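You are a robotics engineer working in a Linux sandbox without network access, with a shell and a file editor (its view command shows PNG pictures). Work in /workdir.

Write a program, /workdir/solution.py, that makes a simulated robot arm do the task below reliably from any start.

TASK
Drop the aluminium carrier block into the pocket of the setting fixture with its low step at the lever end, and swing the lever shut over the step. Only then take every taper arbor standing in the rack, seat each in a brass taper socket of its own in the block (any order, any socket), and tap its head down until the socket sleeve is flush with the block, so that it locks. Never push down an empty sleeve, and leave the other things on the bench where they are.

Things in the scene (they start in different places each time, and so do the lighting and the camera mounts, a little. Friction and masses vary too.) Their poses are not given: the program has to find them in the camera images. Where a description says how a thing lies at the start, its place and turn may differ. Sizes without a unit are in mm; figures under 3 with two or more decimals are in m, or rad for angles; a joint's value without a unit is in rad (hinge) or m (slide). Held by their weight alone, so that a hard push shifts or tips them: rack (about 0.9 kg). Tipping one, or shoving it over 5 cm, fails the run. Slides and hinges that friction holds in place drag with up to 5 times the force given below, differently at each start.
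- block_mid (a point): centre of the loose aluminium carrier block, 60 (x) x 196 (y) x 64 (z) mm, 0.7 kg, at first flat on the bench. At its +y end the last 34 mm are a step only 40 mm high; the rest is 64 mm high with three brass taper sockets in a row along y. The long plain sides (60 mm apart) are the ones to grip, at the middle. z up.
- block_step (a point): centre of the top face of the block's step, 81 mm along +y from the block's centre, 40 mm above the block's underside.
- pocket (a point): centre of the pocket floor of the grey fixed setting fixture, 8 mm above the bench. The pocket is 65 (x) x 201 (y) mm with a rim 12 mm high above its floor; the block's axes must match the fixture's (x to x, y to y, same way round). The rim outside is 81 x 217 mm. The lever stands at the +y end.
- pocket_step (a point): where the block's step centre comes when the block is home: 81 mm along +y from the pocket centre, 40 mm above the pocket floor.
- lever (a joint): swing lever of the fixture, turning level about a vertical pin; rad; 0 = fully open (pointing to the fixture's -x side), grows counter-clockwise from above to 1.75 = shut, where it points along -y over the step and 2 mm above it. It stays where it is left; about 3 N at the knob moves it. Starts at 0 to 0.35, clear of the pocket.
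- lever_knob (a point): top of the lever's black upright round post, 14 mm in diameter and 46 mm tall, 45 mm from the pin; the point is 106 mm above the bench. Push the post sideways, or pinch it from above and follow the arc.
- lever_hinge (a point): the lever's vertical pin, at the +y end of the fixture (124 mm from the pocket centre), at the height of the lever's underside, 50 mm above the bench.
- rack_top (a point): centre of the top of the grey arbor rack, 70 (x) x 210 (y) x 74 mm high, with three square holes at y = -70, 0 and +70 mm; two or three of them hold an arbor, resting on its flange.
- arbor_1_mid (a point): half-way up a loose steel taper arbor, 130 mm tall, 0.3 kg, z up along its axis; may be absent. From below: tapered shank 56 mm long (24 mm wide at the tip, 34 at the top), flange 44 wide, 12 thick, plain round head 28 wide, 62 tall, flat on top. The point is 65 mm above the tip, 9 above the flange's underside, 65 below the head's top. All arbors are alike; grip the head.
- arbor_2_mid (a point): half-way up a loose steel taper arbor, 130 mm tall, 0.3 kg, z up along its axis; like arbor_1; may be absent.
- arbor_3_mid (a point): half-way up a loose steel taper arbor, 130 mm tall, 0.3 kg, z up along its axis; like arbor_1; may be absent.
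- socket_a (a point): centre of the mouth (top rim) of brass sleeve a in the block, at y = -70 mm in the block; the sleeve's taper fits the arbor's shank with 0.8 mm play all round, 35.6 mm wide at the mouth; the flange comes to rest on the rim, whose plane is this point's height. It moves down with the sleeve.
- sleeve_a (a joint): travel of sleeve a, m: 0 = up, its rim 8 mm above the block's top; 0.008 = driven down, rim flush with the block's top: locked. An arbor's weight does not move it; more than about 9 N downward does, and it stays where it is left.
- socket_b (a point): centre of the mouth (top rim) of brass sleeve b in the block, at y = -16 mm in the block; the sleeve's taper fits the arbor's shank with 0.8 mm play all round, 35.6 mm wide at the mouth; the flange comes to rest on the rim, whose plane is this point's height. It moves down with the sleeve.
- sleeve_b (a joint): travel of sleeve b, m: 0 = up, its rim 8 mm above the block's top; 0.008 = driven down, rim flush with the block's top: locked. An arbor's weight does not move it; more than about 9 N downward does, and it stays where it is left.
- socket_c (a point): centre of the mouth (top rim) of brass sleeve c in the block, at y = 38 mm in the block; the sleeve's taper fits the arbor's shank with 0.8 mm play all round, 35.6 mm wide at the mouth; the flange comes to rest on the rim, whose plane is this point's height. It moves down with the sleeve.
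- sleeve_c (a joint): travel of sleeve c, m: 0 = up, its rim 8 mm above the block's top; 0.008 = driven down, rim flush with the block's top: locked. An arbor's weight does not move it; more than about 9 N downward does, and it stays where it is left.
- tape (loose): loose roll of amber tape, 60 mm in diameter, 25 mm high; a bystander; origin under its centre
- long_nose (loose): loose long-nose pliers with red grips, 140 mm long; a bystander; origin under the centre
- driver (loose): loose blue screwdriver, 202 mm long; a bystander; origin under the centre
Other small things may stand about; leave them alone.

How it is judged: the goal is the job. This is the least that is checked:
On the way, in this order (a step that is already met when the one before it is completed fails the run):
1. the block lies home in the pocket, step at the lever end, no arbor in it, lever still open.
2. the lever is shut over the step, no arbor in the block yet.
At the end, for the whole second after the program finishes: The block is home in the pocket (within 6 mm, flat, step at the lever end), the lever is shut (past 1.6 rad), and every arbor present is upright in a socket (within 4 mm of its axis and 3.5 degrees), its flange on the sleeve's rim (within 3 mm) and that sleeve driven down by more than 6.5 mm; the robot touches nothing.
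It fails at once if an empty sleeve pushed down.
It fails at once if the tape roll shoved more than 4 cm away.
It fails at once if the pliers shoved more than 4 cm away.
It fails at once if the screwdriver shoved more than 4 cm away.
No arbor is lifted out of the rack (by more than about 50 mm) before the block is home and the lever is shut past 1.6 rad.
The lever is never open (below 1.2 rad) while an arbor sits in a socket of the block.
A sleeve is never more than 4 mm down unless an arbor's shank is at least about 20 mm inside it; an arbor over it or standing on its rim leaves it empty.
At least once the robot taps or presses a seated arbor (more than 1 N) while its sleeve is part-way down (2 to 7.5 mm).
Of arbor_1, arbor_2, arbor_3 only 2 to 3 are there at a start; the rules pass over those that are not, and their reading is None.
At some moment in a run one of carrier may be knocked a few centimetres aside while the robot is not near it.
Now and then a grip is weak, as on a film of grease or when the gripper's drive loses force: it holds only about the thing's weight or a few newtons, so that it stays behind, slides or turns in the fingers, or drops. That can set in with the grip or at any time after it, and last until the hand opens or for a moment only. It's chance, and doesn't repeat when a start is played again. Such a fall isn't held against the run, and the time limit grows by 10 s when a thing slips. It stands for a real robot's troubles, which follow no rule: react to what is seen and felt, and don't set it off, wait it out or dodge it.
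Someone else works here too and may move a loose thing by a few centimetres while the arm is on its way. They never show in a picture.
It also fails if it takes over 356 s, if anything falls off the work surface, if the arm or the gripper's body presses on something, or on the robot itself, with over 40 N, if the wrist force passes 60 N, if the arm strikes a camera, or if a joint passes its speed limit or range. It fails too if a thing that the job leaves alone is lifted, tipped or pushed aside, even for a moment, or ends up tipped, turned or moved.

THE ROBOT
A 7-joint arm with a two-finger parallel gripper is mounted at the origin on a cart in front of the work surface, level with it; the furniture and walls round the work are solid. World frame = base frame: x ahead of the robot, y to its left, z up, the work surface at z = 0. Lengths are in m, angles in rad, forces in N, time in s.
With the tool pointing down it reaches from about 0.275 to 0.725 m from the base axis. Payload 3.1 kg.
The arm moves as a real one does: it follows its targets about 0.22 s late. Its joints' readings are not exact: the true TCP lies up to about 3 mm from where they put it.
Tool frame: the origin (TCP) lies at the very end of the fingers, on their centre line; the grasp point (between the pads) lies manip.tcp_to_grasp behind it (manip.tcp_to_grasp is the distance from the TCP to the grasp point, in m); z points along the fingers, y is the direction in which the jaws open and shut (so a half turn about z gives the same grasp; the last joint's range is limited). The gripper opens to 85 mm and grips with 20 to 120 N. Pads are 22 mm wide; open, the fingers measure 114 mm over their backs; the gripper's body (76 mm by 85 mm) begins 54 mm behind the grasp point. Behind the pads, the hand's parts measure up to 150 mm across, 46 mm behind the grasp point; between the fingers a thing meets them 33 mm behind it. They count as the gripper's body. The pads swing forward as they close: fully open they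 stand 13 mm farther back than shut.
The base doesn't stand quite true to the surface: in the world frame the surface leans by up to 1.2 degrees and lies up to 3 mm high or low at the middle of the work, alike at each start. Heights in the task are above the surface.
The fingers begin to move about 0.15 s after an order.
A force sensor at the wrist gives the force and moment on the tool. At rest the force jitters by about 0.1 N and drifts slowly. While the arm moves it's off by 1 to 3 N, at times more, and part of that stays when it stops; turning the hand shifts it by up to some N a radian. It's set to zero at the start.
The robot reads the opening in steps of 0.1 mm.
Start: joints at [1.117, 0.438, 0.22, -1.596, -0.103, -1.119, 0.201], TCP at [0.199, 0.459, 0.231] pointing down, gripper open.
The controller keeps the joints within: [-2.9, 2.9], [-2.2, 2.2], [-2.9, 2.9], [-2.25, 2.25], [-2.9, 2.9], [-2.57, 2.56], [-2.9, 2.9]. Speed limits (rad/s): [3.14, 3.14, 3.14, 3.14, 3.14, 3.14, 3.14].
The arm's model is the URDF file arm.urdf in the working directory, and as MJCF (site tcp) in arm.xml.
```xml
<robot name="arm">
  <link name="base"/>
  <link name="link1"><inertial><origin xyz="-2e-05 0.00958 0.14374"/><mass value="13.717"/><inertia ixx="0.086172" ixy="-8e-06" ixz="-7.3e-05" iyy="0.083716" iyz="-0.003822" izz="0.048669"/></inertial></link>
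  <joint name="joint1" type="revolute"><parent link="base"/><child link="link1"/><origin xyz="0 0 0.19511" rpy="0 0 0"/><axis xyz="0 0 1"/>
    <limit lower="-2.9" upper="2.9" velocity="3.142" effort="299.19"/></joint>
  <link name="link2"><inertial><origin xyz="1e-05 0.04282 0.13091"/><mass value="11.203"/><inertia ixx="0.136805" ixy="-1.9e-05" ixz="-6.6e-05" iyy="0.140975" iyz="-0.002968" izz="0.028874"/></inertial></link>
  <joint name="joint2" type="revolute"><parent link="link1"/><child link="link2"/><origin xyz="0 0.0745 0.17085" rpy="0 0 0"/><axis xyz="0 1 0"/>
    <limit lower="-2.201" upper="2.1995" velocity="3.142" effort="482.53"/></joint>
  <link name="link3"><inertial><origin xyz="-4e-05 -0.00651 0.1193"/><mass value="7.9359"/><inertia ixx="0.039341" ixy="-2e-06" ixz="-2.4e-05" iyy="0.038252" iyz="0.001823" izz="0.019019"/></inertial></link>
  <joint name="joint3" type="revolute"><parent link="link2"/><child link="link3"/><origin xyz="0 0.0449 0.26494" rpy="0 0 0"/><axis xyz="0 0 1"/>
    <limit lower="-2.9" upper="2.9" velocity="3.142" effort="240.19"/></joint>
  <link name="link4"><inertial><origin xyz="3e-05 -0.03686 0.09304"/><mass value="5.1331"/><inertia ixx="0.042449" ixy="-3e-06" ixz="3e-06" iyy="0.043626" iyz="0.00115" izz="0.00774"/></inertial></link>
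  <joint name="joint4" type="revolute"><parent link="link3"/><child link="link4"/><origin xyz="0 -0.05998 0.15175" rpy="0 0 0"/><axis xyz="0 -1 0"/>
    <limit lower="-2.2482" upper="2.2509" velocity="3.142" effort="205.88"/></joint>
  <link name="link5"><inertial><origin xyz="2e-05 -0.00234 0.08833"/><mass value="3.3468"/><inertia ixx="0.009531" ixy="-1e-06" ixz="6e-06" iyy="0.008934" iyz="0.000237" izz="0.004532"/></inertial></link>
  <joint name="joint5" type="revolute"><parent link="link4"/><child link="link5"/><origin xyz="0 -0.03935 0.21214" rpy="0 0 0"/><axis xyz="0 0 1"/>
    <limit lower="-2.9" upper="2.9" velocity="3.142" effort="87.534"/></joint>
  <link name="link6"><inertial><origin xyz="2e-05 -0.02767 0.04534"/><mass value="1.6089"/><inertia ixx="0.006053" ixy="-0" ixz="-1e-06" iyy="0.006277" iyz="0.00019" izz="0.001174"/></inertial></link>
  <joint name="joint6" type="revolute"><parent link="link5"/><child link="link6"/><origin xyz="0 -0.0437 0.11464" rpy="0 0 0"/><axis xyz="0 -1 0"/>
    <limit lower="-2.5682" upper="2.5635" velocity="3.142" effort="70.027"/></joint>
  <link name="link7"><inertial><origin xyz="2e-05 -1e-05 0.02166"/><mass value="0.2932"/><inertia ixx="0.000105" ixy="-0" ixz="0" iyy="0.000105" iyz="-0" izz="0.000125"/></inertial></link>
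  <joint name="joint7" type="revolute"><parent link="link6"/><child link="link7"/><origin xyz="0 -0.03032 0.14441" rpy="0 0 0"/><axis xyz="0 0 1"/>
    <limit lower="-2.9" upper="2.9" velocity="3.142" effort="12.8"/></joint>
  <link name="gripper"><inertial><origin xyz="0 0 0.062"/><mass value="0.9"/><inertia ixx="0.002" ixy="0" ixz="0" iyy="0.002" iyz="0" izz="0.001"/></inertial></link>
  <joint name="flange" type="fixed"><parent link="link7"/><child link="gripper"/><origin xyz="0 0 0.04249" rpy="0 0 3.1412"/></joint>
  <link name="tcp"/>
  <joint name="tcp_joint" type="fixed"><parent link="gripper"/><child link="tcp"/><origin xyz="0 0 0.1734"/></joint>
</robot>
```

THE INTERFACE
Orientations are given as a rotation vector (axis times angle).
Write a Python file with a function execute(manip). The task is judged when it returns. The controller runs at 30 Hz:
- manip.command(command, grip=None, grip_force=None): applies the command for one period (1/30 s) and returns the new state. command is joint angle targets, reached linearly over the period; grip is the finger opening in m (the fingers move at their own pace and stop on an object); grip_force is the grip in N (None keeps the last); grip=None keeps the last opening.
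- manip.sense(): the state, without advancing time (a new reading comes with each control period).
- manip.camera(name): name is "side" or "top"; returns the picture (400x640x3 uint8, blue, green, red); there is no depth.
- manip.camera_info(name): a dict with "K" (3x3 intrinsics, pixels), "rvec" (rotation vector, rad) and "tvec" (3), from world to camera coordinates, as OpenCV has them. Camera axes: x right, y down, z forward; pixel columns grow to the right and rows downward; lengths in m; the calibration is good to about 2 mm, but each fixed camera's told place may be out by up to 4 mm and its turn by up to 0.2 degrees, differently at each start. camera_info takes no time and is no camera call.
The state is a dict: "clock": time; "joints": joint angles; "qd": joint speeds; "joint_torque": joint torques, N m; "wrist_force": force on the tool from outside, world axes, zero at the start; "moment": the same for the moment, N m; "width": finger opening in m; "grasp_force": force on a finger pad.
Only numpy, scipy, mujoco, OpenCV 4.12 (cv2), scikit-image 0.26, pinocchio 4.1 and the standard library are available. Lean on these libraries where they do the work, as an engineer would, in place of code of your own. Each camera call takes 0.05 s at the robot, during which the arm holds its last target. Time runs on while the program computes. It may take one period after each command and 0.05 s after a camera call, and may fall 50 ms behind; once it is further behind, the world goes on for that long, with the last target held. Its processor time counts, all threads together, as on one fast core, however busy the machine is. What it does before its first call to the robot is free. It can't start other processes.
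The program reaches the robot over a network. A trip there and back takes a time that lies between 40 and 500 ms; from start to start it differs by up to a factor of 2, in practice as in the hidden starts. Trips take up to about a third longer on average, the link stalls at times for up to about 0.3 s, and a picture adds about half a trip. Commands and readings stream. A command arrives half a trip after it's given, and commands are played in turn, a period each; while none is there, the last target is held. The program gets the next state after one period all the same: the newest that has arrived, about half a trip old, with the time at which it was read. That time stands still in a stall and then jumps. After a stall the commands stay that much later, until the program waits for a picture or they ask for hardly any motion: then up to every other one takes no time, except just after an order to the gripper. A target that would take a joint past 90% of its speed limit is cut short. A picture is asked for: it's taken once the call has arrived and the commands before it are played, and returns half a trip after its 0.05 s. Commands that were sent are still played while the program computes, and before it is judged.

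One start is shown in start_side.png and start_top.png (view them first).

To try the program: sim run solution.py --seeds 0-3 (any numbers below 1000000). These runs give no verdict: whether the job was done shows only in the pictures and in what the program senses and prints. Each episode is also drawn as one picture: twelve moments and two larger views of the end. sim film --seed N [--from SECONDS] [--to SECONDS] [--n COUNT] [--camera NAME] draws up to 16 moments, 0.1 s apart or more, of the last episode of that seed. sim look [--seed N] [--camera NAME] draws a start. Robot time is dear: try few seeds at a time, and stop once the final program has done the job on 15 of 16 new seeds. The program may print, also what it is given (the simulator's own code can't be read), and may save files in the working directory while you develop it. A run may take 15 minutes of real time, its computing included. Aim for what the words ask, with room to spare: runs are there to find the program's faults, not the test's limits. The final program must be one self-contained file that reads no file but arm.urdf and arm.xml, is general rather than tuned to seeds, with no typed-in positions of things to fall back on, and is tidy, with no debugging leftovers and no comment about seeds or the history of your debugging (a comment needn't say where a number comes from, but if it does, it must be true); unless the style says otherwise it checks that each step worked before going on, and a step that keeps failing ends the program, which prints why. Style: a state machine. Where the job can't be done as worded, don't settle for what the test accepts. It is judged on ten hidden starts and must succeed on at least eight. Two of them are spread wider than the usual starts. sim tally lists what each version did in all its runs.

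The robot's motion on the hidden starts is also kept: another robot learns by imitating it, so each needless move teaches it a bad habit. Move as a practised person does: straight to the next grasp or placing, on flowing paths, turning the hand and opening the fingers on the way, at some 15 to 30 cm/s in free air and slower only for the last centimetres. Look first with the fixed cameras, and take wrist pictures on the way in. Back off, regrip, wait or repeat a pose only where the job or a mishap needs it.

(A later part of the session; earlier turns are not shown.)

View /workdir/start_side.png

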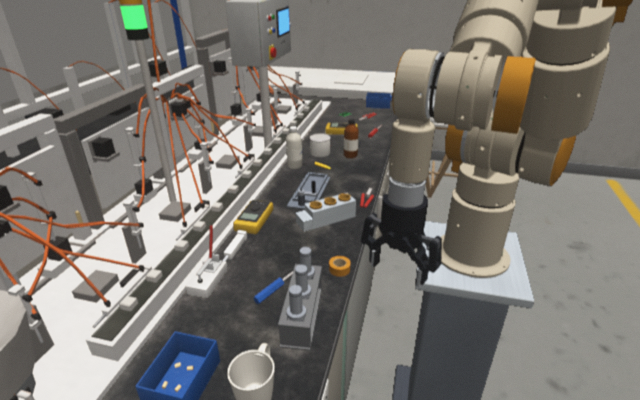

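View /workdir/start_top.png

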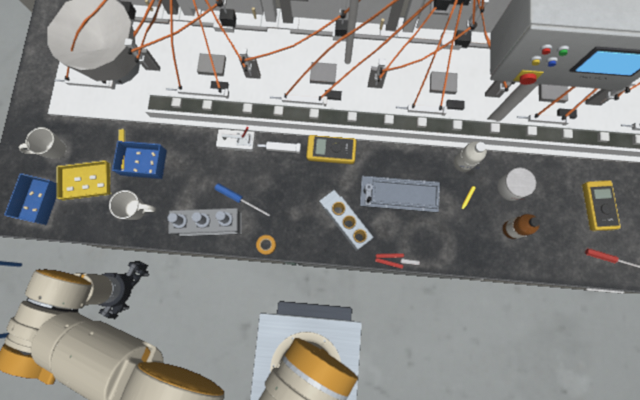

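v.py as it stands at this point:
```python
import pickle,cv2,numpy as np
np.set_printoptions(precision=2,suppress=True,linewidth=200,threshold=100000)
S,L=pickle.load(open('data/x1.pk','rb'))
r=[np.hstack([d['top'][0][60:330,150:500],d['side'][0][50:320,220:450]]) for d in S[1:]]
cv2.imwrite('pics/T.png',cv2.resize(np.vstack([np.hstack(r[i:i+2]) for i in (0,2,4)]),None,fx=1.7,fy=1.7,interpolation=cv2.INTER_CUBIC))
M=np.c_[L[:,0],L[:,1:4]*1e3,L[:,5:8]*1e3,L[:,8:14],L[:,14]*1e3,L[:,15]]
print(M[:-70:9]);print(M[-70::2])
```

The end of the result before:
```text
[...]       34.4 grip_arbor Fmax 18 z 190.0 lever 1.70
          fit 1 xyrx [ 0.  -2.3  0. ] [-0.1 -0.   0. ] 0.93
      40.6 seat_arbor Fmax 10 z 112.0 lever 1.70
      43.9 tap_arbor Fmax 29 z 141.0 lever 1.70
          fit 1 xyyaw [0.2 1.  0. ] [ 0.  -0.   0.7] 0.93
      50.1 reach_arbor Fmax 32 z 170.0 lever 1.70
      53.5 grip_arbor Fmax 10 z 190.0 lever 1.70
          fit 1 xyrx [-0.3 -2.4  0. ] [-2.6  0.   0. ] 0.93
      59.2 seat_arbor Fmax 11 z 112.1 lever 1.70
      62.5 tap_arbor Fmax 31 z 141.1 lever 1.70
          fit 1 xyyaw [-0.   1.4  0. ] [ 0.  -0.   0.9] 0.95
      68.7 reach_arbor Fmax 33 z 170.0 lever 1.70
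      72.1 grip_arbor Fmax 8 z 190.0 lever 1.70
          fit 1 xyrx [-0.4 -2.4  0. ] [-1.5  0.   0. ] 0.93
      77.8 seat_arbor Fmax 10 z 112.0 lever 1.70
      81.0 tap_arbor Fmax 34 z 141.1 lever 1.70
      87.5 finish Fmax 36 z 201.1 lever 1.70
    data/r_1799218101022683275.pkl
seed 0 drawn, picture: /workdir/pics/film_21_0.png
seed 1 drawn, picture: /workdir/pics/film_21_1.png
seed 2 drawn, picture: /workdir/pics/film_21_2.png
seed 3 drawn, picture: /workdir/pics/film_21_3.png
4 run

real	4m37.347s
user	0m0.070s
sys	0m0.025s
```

```bash
cd /workdir; cat > lg.py <<'E'
import pickle,sys
exec(open('p1.py').read()+open('p2.py').read())
np.set_printoptions(precision=1,suppress=True,linewidth=200,threshold=100000)
class M:
    def sense(s): return L[0][2]
L,S=pickle.load(open(f'data/run{sys.argv[1]}.pkl','rb'));a=Arm(M())
if sys.argv[2]=='pic':
    t0,t1=map(float,sys.argv[3:5]);ims=[]
    for s in S:
        if t0<=s['s']['clock']<=t1:
            v=View(s['K'][s['n']],s['T'][s['n']],[]);a.state=s['s'];c=v.project([np.r_[s['at'][:2],.09]])[0].astype(int).clip(75,[565,325])
            im=cv2.resize(s['im'][c[1]-75:c[1]+75,c[0]-75:c[0]+75],None,fx=4,fy=4,interpolation=cv2.INTER_CUBIC)
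            m=View(v.K,v.T,a.hulls(s['q'])).clear[c[1]-75:c[1]+75,c[0]-75:c[0]+75]
            cv2.drawContours(im,cv2.findContours(cv2.resize(1-m,None,fx=4,fy=4),cv2.RETR_LIST,1)[0],-1,(0,255,0))
            cv2.putText(im,'%s %.1f'%(s['state'],s['s']['clock']),(5,20),0,.7,(0,0,255),2);ims.append(im)
    while len(ims)%3: ims.append(ims[0]*0)
    cv2.imwrite('pics/T.png',np.vstack([np.hstack(ims[i:i+3]) for i in range(0,len(ims),3)]))
else:
    t0,t1,k=map(float,sys.argv[2:5])
    for n,at,s in [l for l in L if t0<=l[2]['clock']<=t1][::int(k)]:
        print('%.2f'%s['clock'],n[:8],at[:3]*1e3,(a.hand(s['joints'])[:3,3]-at[:3])*1e3,'F',s['wrist_force'],'M',s['moment']*10,'w %.1f g %.0f'%(s['width']*1e3,s['grasp_force']))
E
python lg.py 0 15.5 18.8 5; echo; python lg.py 0 34.5 42.5 4; echo; python lg.py 1 50.3 57 5; echo; python lg.py 2 6.8 8.5 2; python lg.py 1 pic 28 57
```

View /workdir/pics/T.png

View /workdir/pics/film_21_1.png

```text
15.50 shut_lev [474.2 -64.4  86.1] [ 2.   7.3 23.8] F [ 3.5 -4.4  0.9] M [-1.5 -0.9 -0.7] w 40.0 g 0
15.67 shut_lev [473.8 -74.1  86. ] [ 1.7 17.9  9.3] F [ 4.4 -4.1 -0.7] M [-1.6 -1.  -0.6] w 40.0 g 0
15.82 shut_lev [476.3 -83.7  86. ] [-1.6 23.9  2.5] F [ 3.5 -3.8 -0.2] M [-1.4 -0.9 -0.6] w 40.0 g 0
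16.00 shut_lev [480.8 -92.5  86. ] [-7.8 22.4  0.1] F [ 3.1 -3.5  1. ] M [-1.4 -1.  -0.4] w 40.0 g 0
16.16 shut_lev [ 487.  -100.2   86. ] [-12.7  25.2  -0.9] F [-1.  13.3 15.9] M [35.3  6.9  0.9] w 40.0 g 8
16.33 shut_lev [ 494.8 -106.4   86. ] [-18.5  22.2  -1.5] F [-4.7 12.4 15.7] M [32.2 16.2  1.3] w 40.0 g 8
16.50 shut_lev [ 503.7 -110.8   86. ] [-23.5  18.7  -2. ] F [-10.2  11.3  16.3] M [28.  25.9  1.8] w 40.0 g 9
16.67 shut_lev [ 512.7 -113.2   86. ] [-27.7  14.6  -2.6] F [-14.7   8.7  15.6] M [20.5 33.9  2.2] w 40.0 g 9
16.83 shut_lev [ 518.3 -113.8   86. ] [-28.5  11.   -2.8] F [-18.6   6.3  16. ] M [14.8 42.3  2.7] w 40.0 g 10
17.00 shut_lev [ 521.3 -113.8   86. ] [-24.5   5.8  -2.9] F [-23.9  -0.5  17.6] M [ 1.9 51.4  3.7] w 40.0 g 10
17.17 shut_lev [ 521.8 -113.8   86. ] [-17.8   2.6  -3.3] F [-23.7  -4.3  12.6] M [-8.5 49.2  3.7] w 40.0 g 10
17.33 shut_lev [ 521.8 -113.8   86. ] [-12.8   1.1  -3.4] F [-23.2  -7.9   8.9] M [-15.6  47.3   3.6] w 40.0 g 10
17.50 shut_lev [ 521.8 -113.8   86. ] [-10.2   0.5  -3.5] F [-22.7  -9.4   7.3] M [-18.7  45.4   3.6] w 40.0 g 10
17.67 shut_lev [ 521.8 -113.8   86. ] [-9.6  0.4 -3.5] F [-22.9  -9.6   6.6] M [-19.3  44.9   3.8] w 40.0 g 9
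17.83 shut_lev [ 521.8 -113.8   86. ] [-9.4  0.4 -3.5] F [-22.7  -9.4   6.6] M [-19.3  44.7   3.7] w 40.0 g 9
18.00 shut_lev [ 521.6 -113.8   86.4] [-9.2  0.3 -3.8] F [-22.6  -9.4   6.6] M [-19.4  44.5   3.6] w 40.0 g 9
18.17 shut_lev [ 519.2 -113.3   91.4] [-6.8 -0.2 -8.8] F [-22.5  -9.4   6.6] M [-19.5  44.4   3.6] w 40.0 g 9
18.32 shut_lev [ 517.1 -112.8   95.8] [ -4.6  -0.7 -13.2] F [-21.8  -9.3   6.1] M [-19.   43.2   3.5] w 40.0 g 9
18.50 reach_ar [ 517.  -112.8   96.4] [ -4.5  -0.3 -13.3] F [-17.1  -6.6  -6.8] M [-13.7  30.3   2.4] w 40.0 g 7
18.66 reach_ar [ 517.  -110.8  108.2] [ -4.   -0.3 -21.4] F [-10.2   1.6  -9.4] M [ 2.1 17.4  0.2] w 40.0 g 5

34.50 seat_arb [ 489.1 -208.   134.7] [-0.3  0.  35.5] F [-1.4  0.6 -2. ] M [-0.5  1.9  0.1] w 26.4 g 79
34.62 seat_arb [ 489.1 -208.   126.4] [ 2.3 -0.8 33.3] F [-1.3 -0.  -1.6] M [-1.   0.3  0. ] w 26.4 g 79
34.77 seat_arb [ 489.1 -208.   121.6] [ 0.6  0.3 23.5] F [-0.4  0.8 -2.1] M [-1.3  1.  -0. ] w 26.4 g 79
34.90 seat_arb [ 489.1 -208.   118.6] [ 0.1 -0.1 15.5] F [-2.2 -0.4 -1.9] M [-5.5  2.4  0.1] w 26.4 g 79
35.03 seat_arb [ 489.1 -208.   117.8] [ 0.1 -0.1  9. ] F [-0.9 -1.4 -2.6] M [-5.7  2.2  0.1] w 26.4 g 79
35.17 seat_arb [ 489.1 -208.   117.2] [ 0.2 -0.2  4.9] F [-1.3 -1.7 -1.9] M [-6.1  2.3  0. ] w 26.4 g 79
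35.29 seat_arb [ 489.1 -208.   116. ] [ 0.1 -0.1  3.6] F [-2.  -1.4 -0.9] M [-5.7  2.5  0.1] w 26.4 g 79
35.43 seat_arb [ 489.1 -208.   114.8] [ 0.1 -0.   3.7] F [-1.7 -1.1 -0.2] M [-4.8  3.5  0.2] w 26.4 g 79
35.57 seat_arb [ 489.1 -208.   118. ] [ 0.2  0.1 -0.6] F [-1.5 -0.4  1.3] M [-3.8  3.7  0.3] w 26.4 g 79
35.70 seat_arb [ 489.1 -208.   118. ] [ 0.2  0.2 -1.8] F [-1.8  1.   3. ] M [-2.   3.7  0.2] w 26.4 g 79
35.83 seat_arb [ 489.1 -208.   118. ] [ 0.2  0.2 -2.2] F [-1.8  1.6  4. ] M [-1.2  3.5  0.2] w 26.4 g 80
35.97 tap_arbo [ 489.1 -208.   118. ] [ 0.2  0.2 -2.5] F [-1.1 -0.1  0.8] M [-0.7  0.8  0.2] w 40.7 g 0
36.10 tap_arbo [ 489.1 -208.   121. ] [ 0.2  0.3 -5.5] F [-0.5 -0.   0.6] M [-0.8  0.4 -0. ] w 42.0 g 0
36.23 tap_arbo [ 489.1 -208.   133.6] [ -0.5   0.8 -18.1] F [-0.5  0.2  0.2] M [-0.5  0.2  0. ] w 42.0 g 0
36.37 tap_arbo [ 489.1 -208.   150.6] [ -1.    0.9 -33.8] F [-1.  -0.4 -0. ] M [-0.6  0.5  0.2] w 42.0 g 0
36.50 tap_arbo [ 489.1 -208.   159. ] [ -2.5   1.2 -36.6] F [-0.8 -0.1 -0.7] M [-0.6  0.9  0.2] w 42.0 g 0
36.63 tap_arbo [ 489.1 -208.   160. ] [ -0.7   0.6 -23.4] F [-0.6  0.  -0.2] M [-0.6  0.6  0.2] w 42.0 g 0
36.76 tap_arbo [ 489.1 -208.   160. ] [ 0.6 -0.1 -9.9] F [-1.3  0.1  0.8] M [-0.7  0.5  0.1] w 42.0 g 0
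36.88 tap_arbo [ 489.1 -208.   160. ] [ 0.4 -0.2 -3.1] F [-0.9  0.4  0.7] M [-0.6  0.5  0. ] w 42.0 g 0
37.02 tap_arbo [ 489.1 -208.   160. ] [-0.2 -0.1 -1.3] F [-0.4  0.2 -0. ] M [-0.6  0.3 -0. ] w 34.9 g 0
37.17 tap_arbo [ 489.1 -208.   160. ] [-0.3 -0.  -0.7] F [-0.7  0.1  0.2] M [-0.7  0.5  0.1] w 12.5 g 0
37.28 tap_arbo [ 489.1 -208.   159.3] [-0.2 -0.1  0.3] F [-0.6 -0.2  0.1] M [-0.7  0.4  0.2] w 0.1 g 0
37.43 tap_arbo [ 489.1 -208.   158. ] [-0.1 -0.1  1.8] F [-0.6 -0.2  0.3] M [-0.7  0.4  0. ] w 0.0 g 0
37.57 tap_arbo [ 489.1 -208.   156.7] [-0.1 -0.1  3.2] F [-0.6 -0.2  0.2] M [-0.8  0.5 -0. ] w 0.0 g 0
37.70 tap_arbo [ 489.1 -208.   155.3] [-0.1 -0.1  4.6] F [-0.7 -0.3  0.3] M [-0.8  0.5  0. ] w 0.0 g 0
37.83 tap_arbo [ 489.1 -208.   154. ] [-0.1 -0.1  5.9] F [-0.9 -0.   0.4] M [-0.7  0.7  0. ] w 0.0 g 0
37.97 tap_arbo [ 489.1 -208.   152.7] [ 1.4 -1.1  7.2] F [-0.7  0.3  0.2] M [-0.6  0.4  0. ] w 0.0 g 0
38.09 tap_arbo [ 489.1 -208.   151.3] [ 1.6 -1.5  6.9] F [-0.6 -0.1  1. ] M [-0.9  0.5  0.1] w 0.0 g 0
38.23 tap_arbo [ 489.1 -208.   150. ] [ 0.4 -0.6  5. ] F [-1.  -0.1  0.5] M [-0.7  0.4  0.3] w 0.0 g 0
38.37 tap_arbo [ 489.1 -208.   148.7] [ 0.4 -0.9  5.3] F [-1.5  0.5  9.9] M [1.6 2.3 0. ] w -0.0 g 5
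38.50 tap_arbo [ 489.1 -208.   147.3] [ 0.4 -0.9  5.3] F [-1.8  0.7  9.4] M [1.4 2.4 0.2] w -0.0 g 4
38.63 tap_arbo [ 489.1 -208.   146.1] [ 0.4 -0.9  5.1] F [-2.2  0.9  9. ] M [1.4 2.6 0.2] w -0.0 g 4
38.77 tap_arbo [ 489.1 -208.   145.9] [ 0.4 -0.9  4. ] F [-1.5  0.7  9.3] M [1.3 2.7 0.1] w -0.0 g 4
38.88 tap_arbo [ 489.1 -208.   145.7] [ 0.4 -0.9  3. ] F [-2.   0.4  9.3] M [ 1.4  2.6 -0.1] w -0.0 g 4
39.03 tap_arbo [ 489.1 -208.   145.5] [ 0.4 -0.9  2.2] F [-1.6  0.9  9.1] M [1.4 2.2 0.2] w -0.0 g 4
39.17 tap_arbo [ 489.1 -208.   145.3] [ 0.4 -0.9  2. ] F [-2.   1.3  9.1] M [1.5 2.4 0.2] w -0.0 g 4
39.30 tap_arbo [ 489.1 -208.   145.1] [ 0.4 -0.9  1.9] F [-1.9  1.   9.2] M [1.5 2.6 0.2] w -0.0 g 4
39.43 tap_arbo [ 489.1 -208.   144.9] [ 0.4 -0.9  1.9] F [-1.8  1.   9.4] M [1.4 2.2 0.2] w -0.0 g 4
39.56 tap_arbo [ 489.1 -208.   144.7] [ 0.4 -0.9  1.9] F [-1.8  1.1  9.2] M [1.4 2.4 0.2] w -0.0 g 4
39.69 tap_arbo [ 489.1 -208.   144.5] [ 0.4 -0.9  1.9] F [-1.7  1.1  9.3] M [1.4 2.5 0.2] w -0.0 g 4
39.83 tap_arbo [ 489.1 -208.   144.3] [ 0.4 -0.9  1.9] F [-1.7  1.1  9.3] M [1.6 2.5 0.2] w -0.0 g 4
39.97 tap_arbo [ 489.1 -208.   144.1] [ 0.5 -0.9  1.9] F [-2.   1.2 10.3] M [1.8 2.8 0.1] w -0.0 g 5
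40.10 tap_arbo [ 489.1 -208.   143.9] [ 0.5 -1.   2.1] F [-2.3  1.3 12. ] M [2.3 3.2 0.2] w -0.0 g 6
40.23 tap_arbo [ 489.1 -208.   143.7] [ 0.5 -1.   2.3] F [-2.5  1.4 13.6] M [2.7 3.8 0.2] w -0.0 g 7
40.36 tap_arbo [ 489.1 -208.   143.5] [ 0.6 -1.1  2.4] F [-2.7  1.6 15.1] M [3.2 4.2 0.3] w -0.0 g 7
40.48 tap_arbo [ 489.1 -208.   143.3] [ 0.6 -1.1  2.6] F [-2.9  1.7 16.9] M [3.5 4.6 0.3] w -0.0 g 8
40.63 tap_arbo [ 489.1 -208.   143.1] [ 0.6 -1.2  2.8] F [-3.3  2.  18.7] M [4.  5.1 0.3] w -0.0 g 9
40.75 tap_arbo [ 489.1 -208.   142.9] [ 0.7 -1.2  2.9] F [-3.5  2.  20.1] M [4.7 5.6 0.3] w -0.0 g 10
40.90 tap_arbo [ 489.1 -208.   142.7] [ 0.7 -1.3  3.1] F [-3.8  2.3 22.1] M [5.2 6.1 0.5] w -0.0 g 11
41.03 tap_arbo [ 489.1 -208.   142.5] [ 0.8 -1.4  3.3] F [-4.2  2.5 23.9] M [5.7 6.8 0.4] w -0.0 g 12
41.16 tap_arbo [ 489.1 -208.   142.3] [ 0.8 -1.4  3.4] F [-4.3  2.5 25.4] M [6.1 7.1 0.4] w -0.0 g 12
41.30 tap_arbo [ 489.1 -208.   142.1] [ 0.9 -1.5  3.6] F [-4.5  2.8 27.1] M [6.6 7.7 0.5] w -0.0 g 13
41.43 tap_arbo [ 489.1 -208.   141.9] [ 0.9 -1.5  3.8] F [-4.7  2.9 28.6] M [7.1 8.1 0.5] w -0.0 g 14
41.57 tap_arbo [ 489.1 -208.   141.7] [ 0.9 -1.6  3.9] F [-5.   3.  30.6] M [7.5 8.7 0.6] w -0.0 g 15
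41.70 tap_arbo [ 489.1 -208.   141.5] [ 1.  -1.7  4.1] F [-5.2  3.  32. ] M [7.9 9.1 0.6] w -0.0 g 16
41.83 tap_arbo [ 489.1 -208.   141.3] [ 1.  -1.7  4.3] F [-5.6  3.1 33.8] M [8.3 9.6 0.7] w -0.0 g 17
41.97 tap_arbo [ 489.1 -208.   141.1] [ 1.1 -1.8  4.5] F [-5.8  3.3 35.6] M [ 8.7 10.1  0.8] w 0.0 g 18
42.10 reach_ar [ 489.1 -208.   143.2] [ 1.1 -1.8  2.3] F [-6.1  3.5 37.3] M [ 9.4 10.6  0.9] w 0.0 g 18
42.23 reach_ar [ 489.5 -204.8  152.7] [ 0.7 -5.2 -7.2] F [-6.2  3.4 38.6] M [ 9.6 10.8  0.7] w 0.0 g 19
42.37 reach_ar [ 492.1 -186.5  163.9] [ -1.9 -23.4 -18.4] F [-6.2  3.4 38.5] M [ 9.7 10.8  0.8] w 0.0 g 19
42.50 reach_ar [ 496.7 -154.4  166.4] [ -6.7 -55.1 -20.8] F [-4.4  0.9 30.1] M [5.  6.9 0.4] w 0.0 g 15

50.33 grip_arb [ 617.8 -304.   114.9] [ 0.4 -0.2 38.1] F [0.1 0.1 0.1] M [-0.1  0.  -0.1] w 56.0 g 0
50.48 grip_arb [ 617.8 -304.   108.3] [-0.  -0.2 29.5] F [ 0.7 -0.6  0.6] M [-0.2  0.1  0. ] w 56.0 g 0
50.66 grip_arb [ 617.8 -304.   108. ] [-0.3 -0.  13.2] F [0.2 0.2 0. ] M [-0.4  0.1 -0. ] w 56.0 g 0
50.83 grip_arb [ 617.8 -304.   108. ] [-0.4  0.1  3.2] F [0.3 0.2 0.2] M [-0.2  0.   0.4] w 56.0 g 0
50.99 grip_arb [ 617.8 -304.   108. ] [ 0.1 -0.2  1.2] F [0.1 0.2 0.6] M [-0.  -0.   0.1] w 56.0 g 0
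51.17 grip_arb [ 617.8 -304.   108. ] [0.3 0.1 0.5] F [0.1 0.3 0.1] M [-0.  -0.1 -0. ] w 42.8 g 0
51.33 grip_arb [ 617.8 -304.   108. ] [ 0.4 -0.   0.6] F [-0.2  0.9  6. ] M [1.1 0.9 0.1] w 26.4 g 79
51.49 grip_arb [ 617.8 -304.   108.4] [ 0.5 -0.   0.2] F [-0.2  0.6  5.1] M [ 1.7  1.8 -0.1] w 26.4 g 79
51.65 grip_arb [ 617.8 -304.   116.3] [ 0.5 -0.  -7.7] F [-0.   0.6  5.2] M [1.4 1.3 0.1] w 26.4 g 80
51.83 grip_arb [ 617.8 -304.   138.7] [  0.4  -0.  -30.1] F [0.7 0.4 5.8] M [ 0.9 -0.1 -0. ] w 26.4 g 80
51.99 grip_arb [ 617.5 -302.6  170.3] [ -0.4  -1.1 -61.7] F [ 2.5 -0.7  1.7] M [-3.1 -9.4 -0.1] w 26.4 g 79
52.17 grip_arb [ 614.4 -282.8  191.5] [ -0.7 -21.7 -66.4] F [-0.5 -0.8 -3.8] M [-0.2  0.3  0.1] w 26.4 g 79
52.33 grip_arb [ 608.  -242.4  193.5] [  7.3 -64.9 -38.5] F [-0.2 -1.  -3.5] M [-1.7  0.5 -0. ] w 26.4 g 79
52.50 grip_arb [ 601.2 -199.6  193.2] [ 15.1 -94.1 -10.8] F [ 1.4 -1.4 -1.7] M [-2.5 -3.1 -0.1] w 26.4 g 79
52.67 grip_arb [ 594.5 -156.8  192.9] [  16.2 -101.    -0.4] F [ 0.8 -2.  -2.5] M [-0.2 -0.5 -0.2] w 26.4 g 79
52.83 grip_arb [ 587.7 -114.   192.6] [  17.1 -104.5    1.9] F [ 0.7  1.1 -3.8] M [-0.2 -0.2 -0.1] w 26.4 g 79
52.99 grip_arb [580.9 -71.2 192.2] [  17.3 -104.7    2.6] F [ 0.6  1.5 -2.7] M [ 0.   0.  -0.1] w 26.4 g 79
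53.17 grip_arb [574.2 -28.4 191.9] [  17.  -102.5    2.7] F [ 1.2  0.4 -3.1] M [-0.   0.  -0.1] w 26.4 g 79
53.33 grip_arb [567.4  14.4 191.6] [  17.4 -104.6    2.8] F [-0.3 -0.8 -2.6] M [ 0.1 -0.  -0. ] w 26.4 g 79
53.48 grip_arb [560.6  57.2 191.3] [  17.7 -106.7    2.8] F [ 0.1  0.9 -2.9] M [-0.1 -0.1 -0.1] w 26.4 g 79
53.66 grip_arb [553.8 100.  191. ] [  17.4 -104.4    2.8] F [ 2.1  0.4 -4. ] M [-0.   0.1 -0.2] w 26.4 g 79
53.82 grip_arb [547.1 142.8 190.6] [  18.3 -106.3    5. ] F [ 1.4  1.4 -4.8] M [ 0.1 -0.4 -0. ] w 26.4 g 79
53.99 grip_arb [540.3 185.5 190.3] [  15.7 -104.6    5. ] F [ 2.2  1.8 -3.1] M [-0.1  0.5 -0.1] w 26.4 g 79
54.16 grip_arb [535.  219.3 190.1] [ 16.6 -95.    5. ] F [ 0.5  0.2 -3.6] M [ 0.1 -0.5 -0.1] w 26.4 g 79
54.33 grip_arb [533.6 227.7 190. ] [ 10.4 -58.6   4.6] F [ 1.5  2.1 -3.4] M [ 0.1  0.  -0.2] w 26.4 g 79
54.50 seat_arb [533.6 227.8 190. ] [  4.2 -21.    3.9] F [ 1.7  2.4 -2.8] M [ 1.4  0.4 -0. ] w 26.4 g 79
54.65 seat_arb [533.6 227.8 190. ] [ 1.2 -4.6  3. ] F [ 0.5  1.4 -3.5] M [ 1.3  0.3 -0.2] w 26.4 g 79
55.28 seat_arb [533.6 227.9 189.8] [ 0.1 -0.4  0.2] F [ 1.3  1.6 -3.3] M [-0.1 -0.   0.1] w 26.4 g 79
55.46 seat_arb [532.7 230.4 187.3] [ 0.9 -2.6  2.7] F [ 1.2  1.6 -3.4] M [-0.   0.  -0.3] w 26.4 g 79
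55.62 seat_arb [531.2 234.5 179.6] [ 2.4 -6.6 10.3] F [ 1.2  1.6 -3.2] M [-0. -0. -0.] w 26.4 g 79
55.79 seat_arb [530.8 235.7 165.3] [ 1.6 -6.  23.4] F [ 1.2  0.6 -3.1] M [-0.1 -0.  -0.3] w 26.4 g 79
55.95 seat_arb [530.8 235.7 148.6] [ 2.5 -1.5 35.4] F [ 1.2  1.8 -2.9] M [ 0.1 -0.3 -0.1] w 26.4 g 79
56.12 seat_arb [530.8 235.7 134.5] [ 0.5 -0.2 36.5] F [ 2.   0.8 -3.4] M [ 0.1  0.1 -0.1] w 26.4 g 79

6.83 grip_blo [531.6  52.9  31. ] [0.2 0.1 1.1] F [-0.3 -0.8  0.2] M [-0.1 -0.1 -0.1] w 85.0 g 0
6.90 grip_blo [531.6  52.9  31. ] [0.3 0.1 0.8] F [-0.6 -0.8  0. ] M [-0.2  0.   0. ] w 83.6 g 0
6.97 grip_blo [531.6  52.9  31. ] [0.3 0.1 0.6] F [-0.8 -0.8  0.1] M [-0.2 -0.  -0.2] w 73.9 g 0
7.03 grip_blo [531.6  52.9  31. ] [ 0.5 -0.6  0.7] F [-0.4 -4.1  3.2] M [-8.  -0.6 -0.3] w 67.0 g 2
7.10 grip_blo [531.6  52.9  31. ] [ 1.4 -0.5  1.4] F [ 0.5 -2.2 -2.7] M [-3.1  0.7  0.5] w 58.7 g 93
7.17 grip_blo [531.6  52.9  31. ] [1.5 0.1 1.2] F [1.3 1.3 9.1] M [ 1.5 -3.3  0.1] w 58.7 g 95
7.23 carry_bl [531.6  52.9  31. ] [1.5 0.1 1.2] F [-0.9  3.1 14.8] M [5.6 0.7 0.2] w 58.7 g 96
7.29 carry_bl [531.6  52.9  31.4] [1.5 0.1 0.8] F [-1.4  2.3 16.4] M [ 3.8  1.5 -0.1] w 58.7 g 95
7.38 carry_bl [531.6  52.9  33.2] [ 1.5  0.1 -1. ] F [-1.   1.9 15.1] M [ 3.8  0.7 -0.1] w 58.7 g 95
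7.43 carry_bl [531.6  52.9  38. ] [ 1.5  0.1 -5.8] F [-1.2  3.2 15.8] M [4.9 1.1 0.2] w 58.7 g 95
7.51 carry_bl [531.6  52.9  46.9] [  1.5   0.1 -14.7] F [-1.   2.5 15.5] M [4.4 0.9 0.1] w 58.7 g 95
7.57 carry_bl [531.5  52.5  59.8] [  1.6   0.5 -27.6] F [-1.2  2.7 15.7] M [4.4 1.  0.1] w 58.7 g 95
7.63 carry_bl [531.1  50.5  74.8] [  2.    2.5 -42.6] F [-1.2  2.7 15.6] M [4.5 1.1 0.1] w 58.7 g 95
7.71 carry_bl [530.1  45.5  89.6] [  3.    7.5 -57.4] F [-1.2  2.5 15.5] M [4.4 1.1 0.1] w 58.7 g 95
7.78 carry_bl [528.3  37.  103. ] [  4.3  16.1 -70.7] F [ 2.4 -0.9 -7.1] M [-2.3 -4.9  0.1] w 58.7 g 93
7.84 carry_bl [526.   25.8 115.2] [  2.3  27.4 -79.9] F [ -3.6  -2.4 -12.6] M [-0.3  2.4 -0.2] w 58.7 g 92
7.90 carry_bl [524.1  17.1 123.3] [  3.5  35.6 -79.6] F [-3.5 -1.9 -9.7] M [-0.1  1.1 -0.3] w 58.7 g 92
7.96 carry_bl [523.4  13.3 126.7] [  5.8  38.6 -71.4] F [-1.1 -0.4 -8.2] M [-0.1 -1.1 -0.2] w 58.7 g 92
8.03 find_blo [523.4  13.3 126.7] [  6.7  36.8 -55.4] F [-0.9  1.4 -7.4] M [ 1.9 -0.9 -0.2] w 58.7 g 92
8.11 find_blo [523.4  13.3 126.7] [  6.7  31.4 -39.9] F [ 1.7  0.9 -5.3] M [ 1.6 -0.7 -0.3] w 58.7 g 92
8.18 find_blo [523.4  13.3 126.7] [  5.9  23.4 -26.9] F [-0.5 -0.6 -6.5] M [ 0.3 -0.5 -0.1] w 58.7 g 92
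8.23 find_blo [523.4  13.3 126.7] [  4.6  15.6 -17.4] F [-0.8 -1.5 -6.3] M [-1.4  0.  -0.2] w 58.7 g 92
8.31 find_blo [523.4  13.3 126.7] [ 3.2  7.9 -8.8] F [-0.9 -1.4 -7.2] M [-2.2  0.1  0. ] w 58.7 g 92
8.38 find_blo [523.4  13.3 126.7] [ 2.3  4.4 -4.7] F [-0.8 -1.2 -7.4] M [-1.2 -0.2 -0.1] w 58.7 g 92
8.43 find_blo [523.4  13.3 126.7] [ 1.4  2.7 -3. ] F [ 0.  -1.5 -7.9] M [-0.7  0.1 -0.1] w 58.7 g 92
8.50 find_blo [523.4  13.3 126.7] [ 0.5  1.6 -2.1] F [-0.4 -1.5 -8.1] M [-0.6 -0.  -0.1] w 58.7 g 92
```

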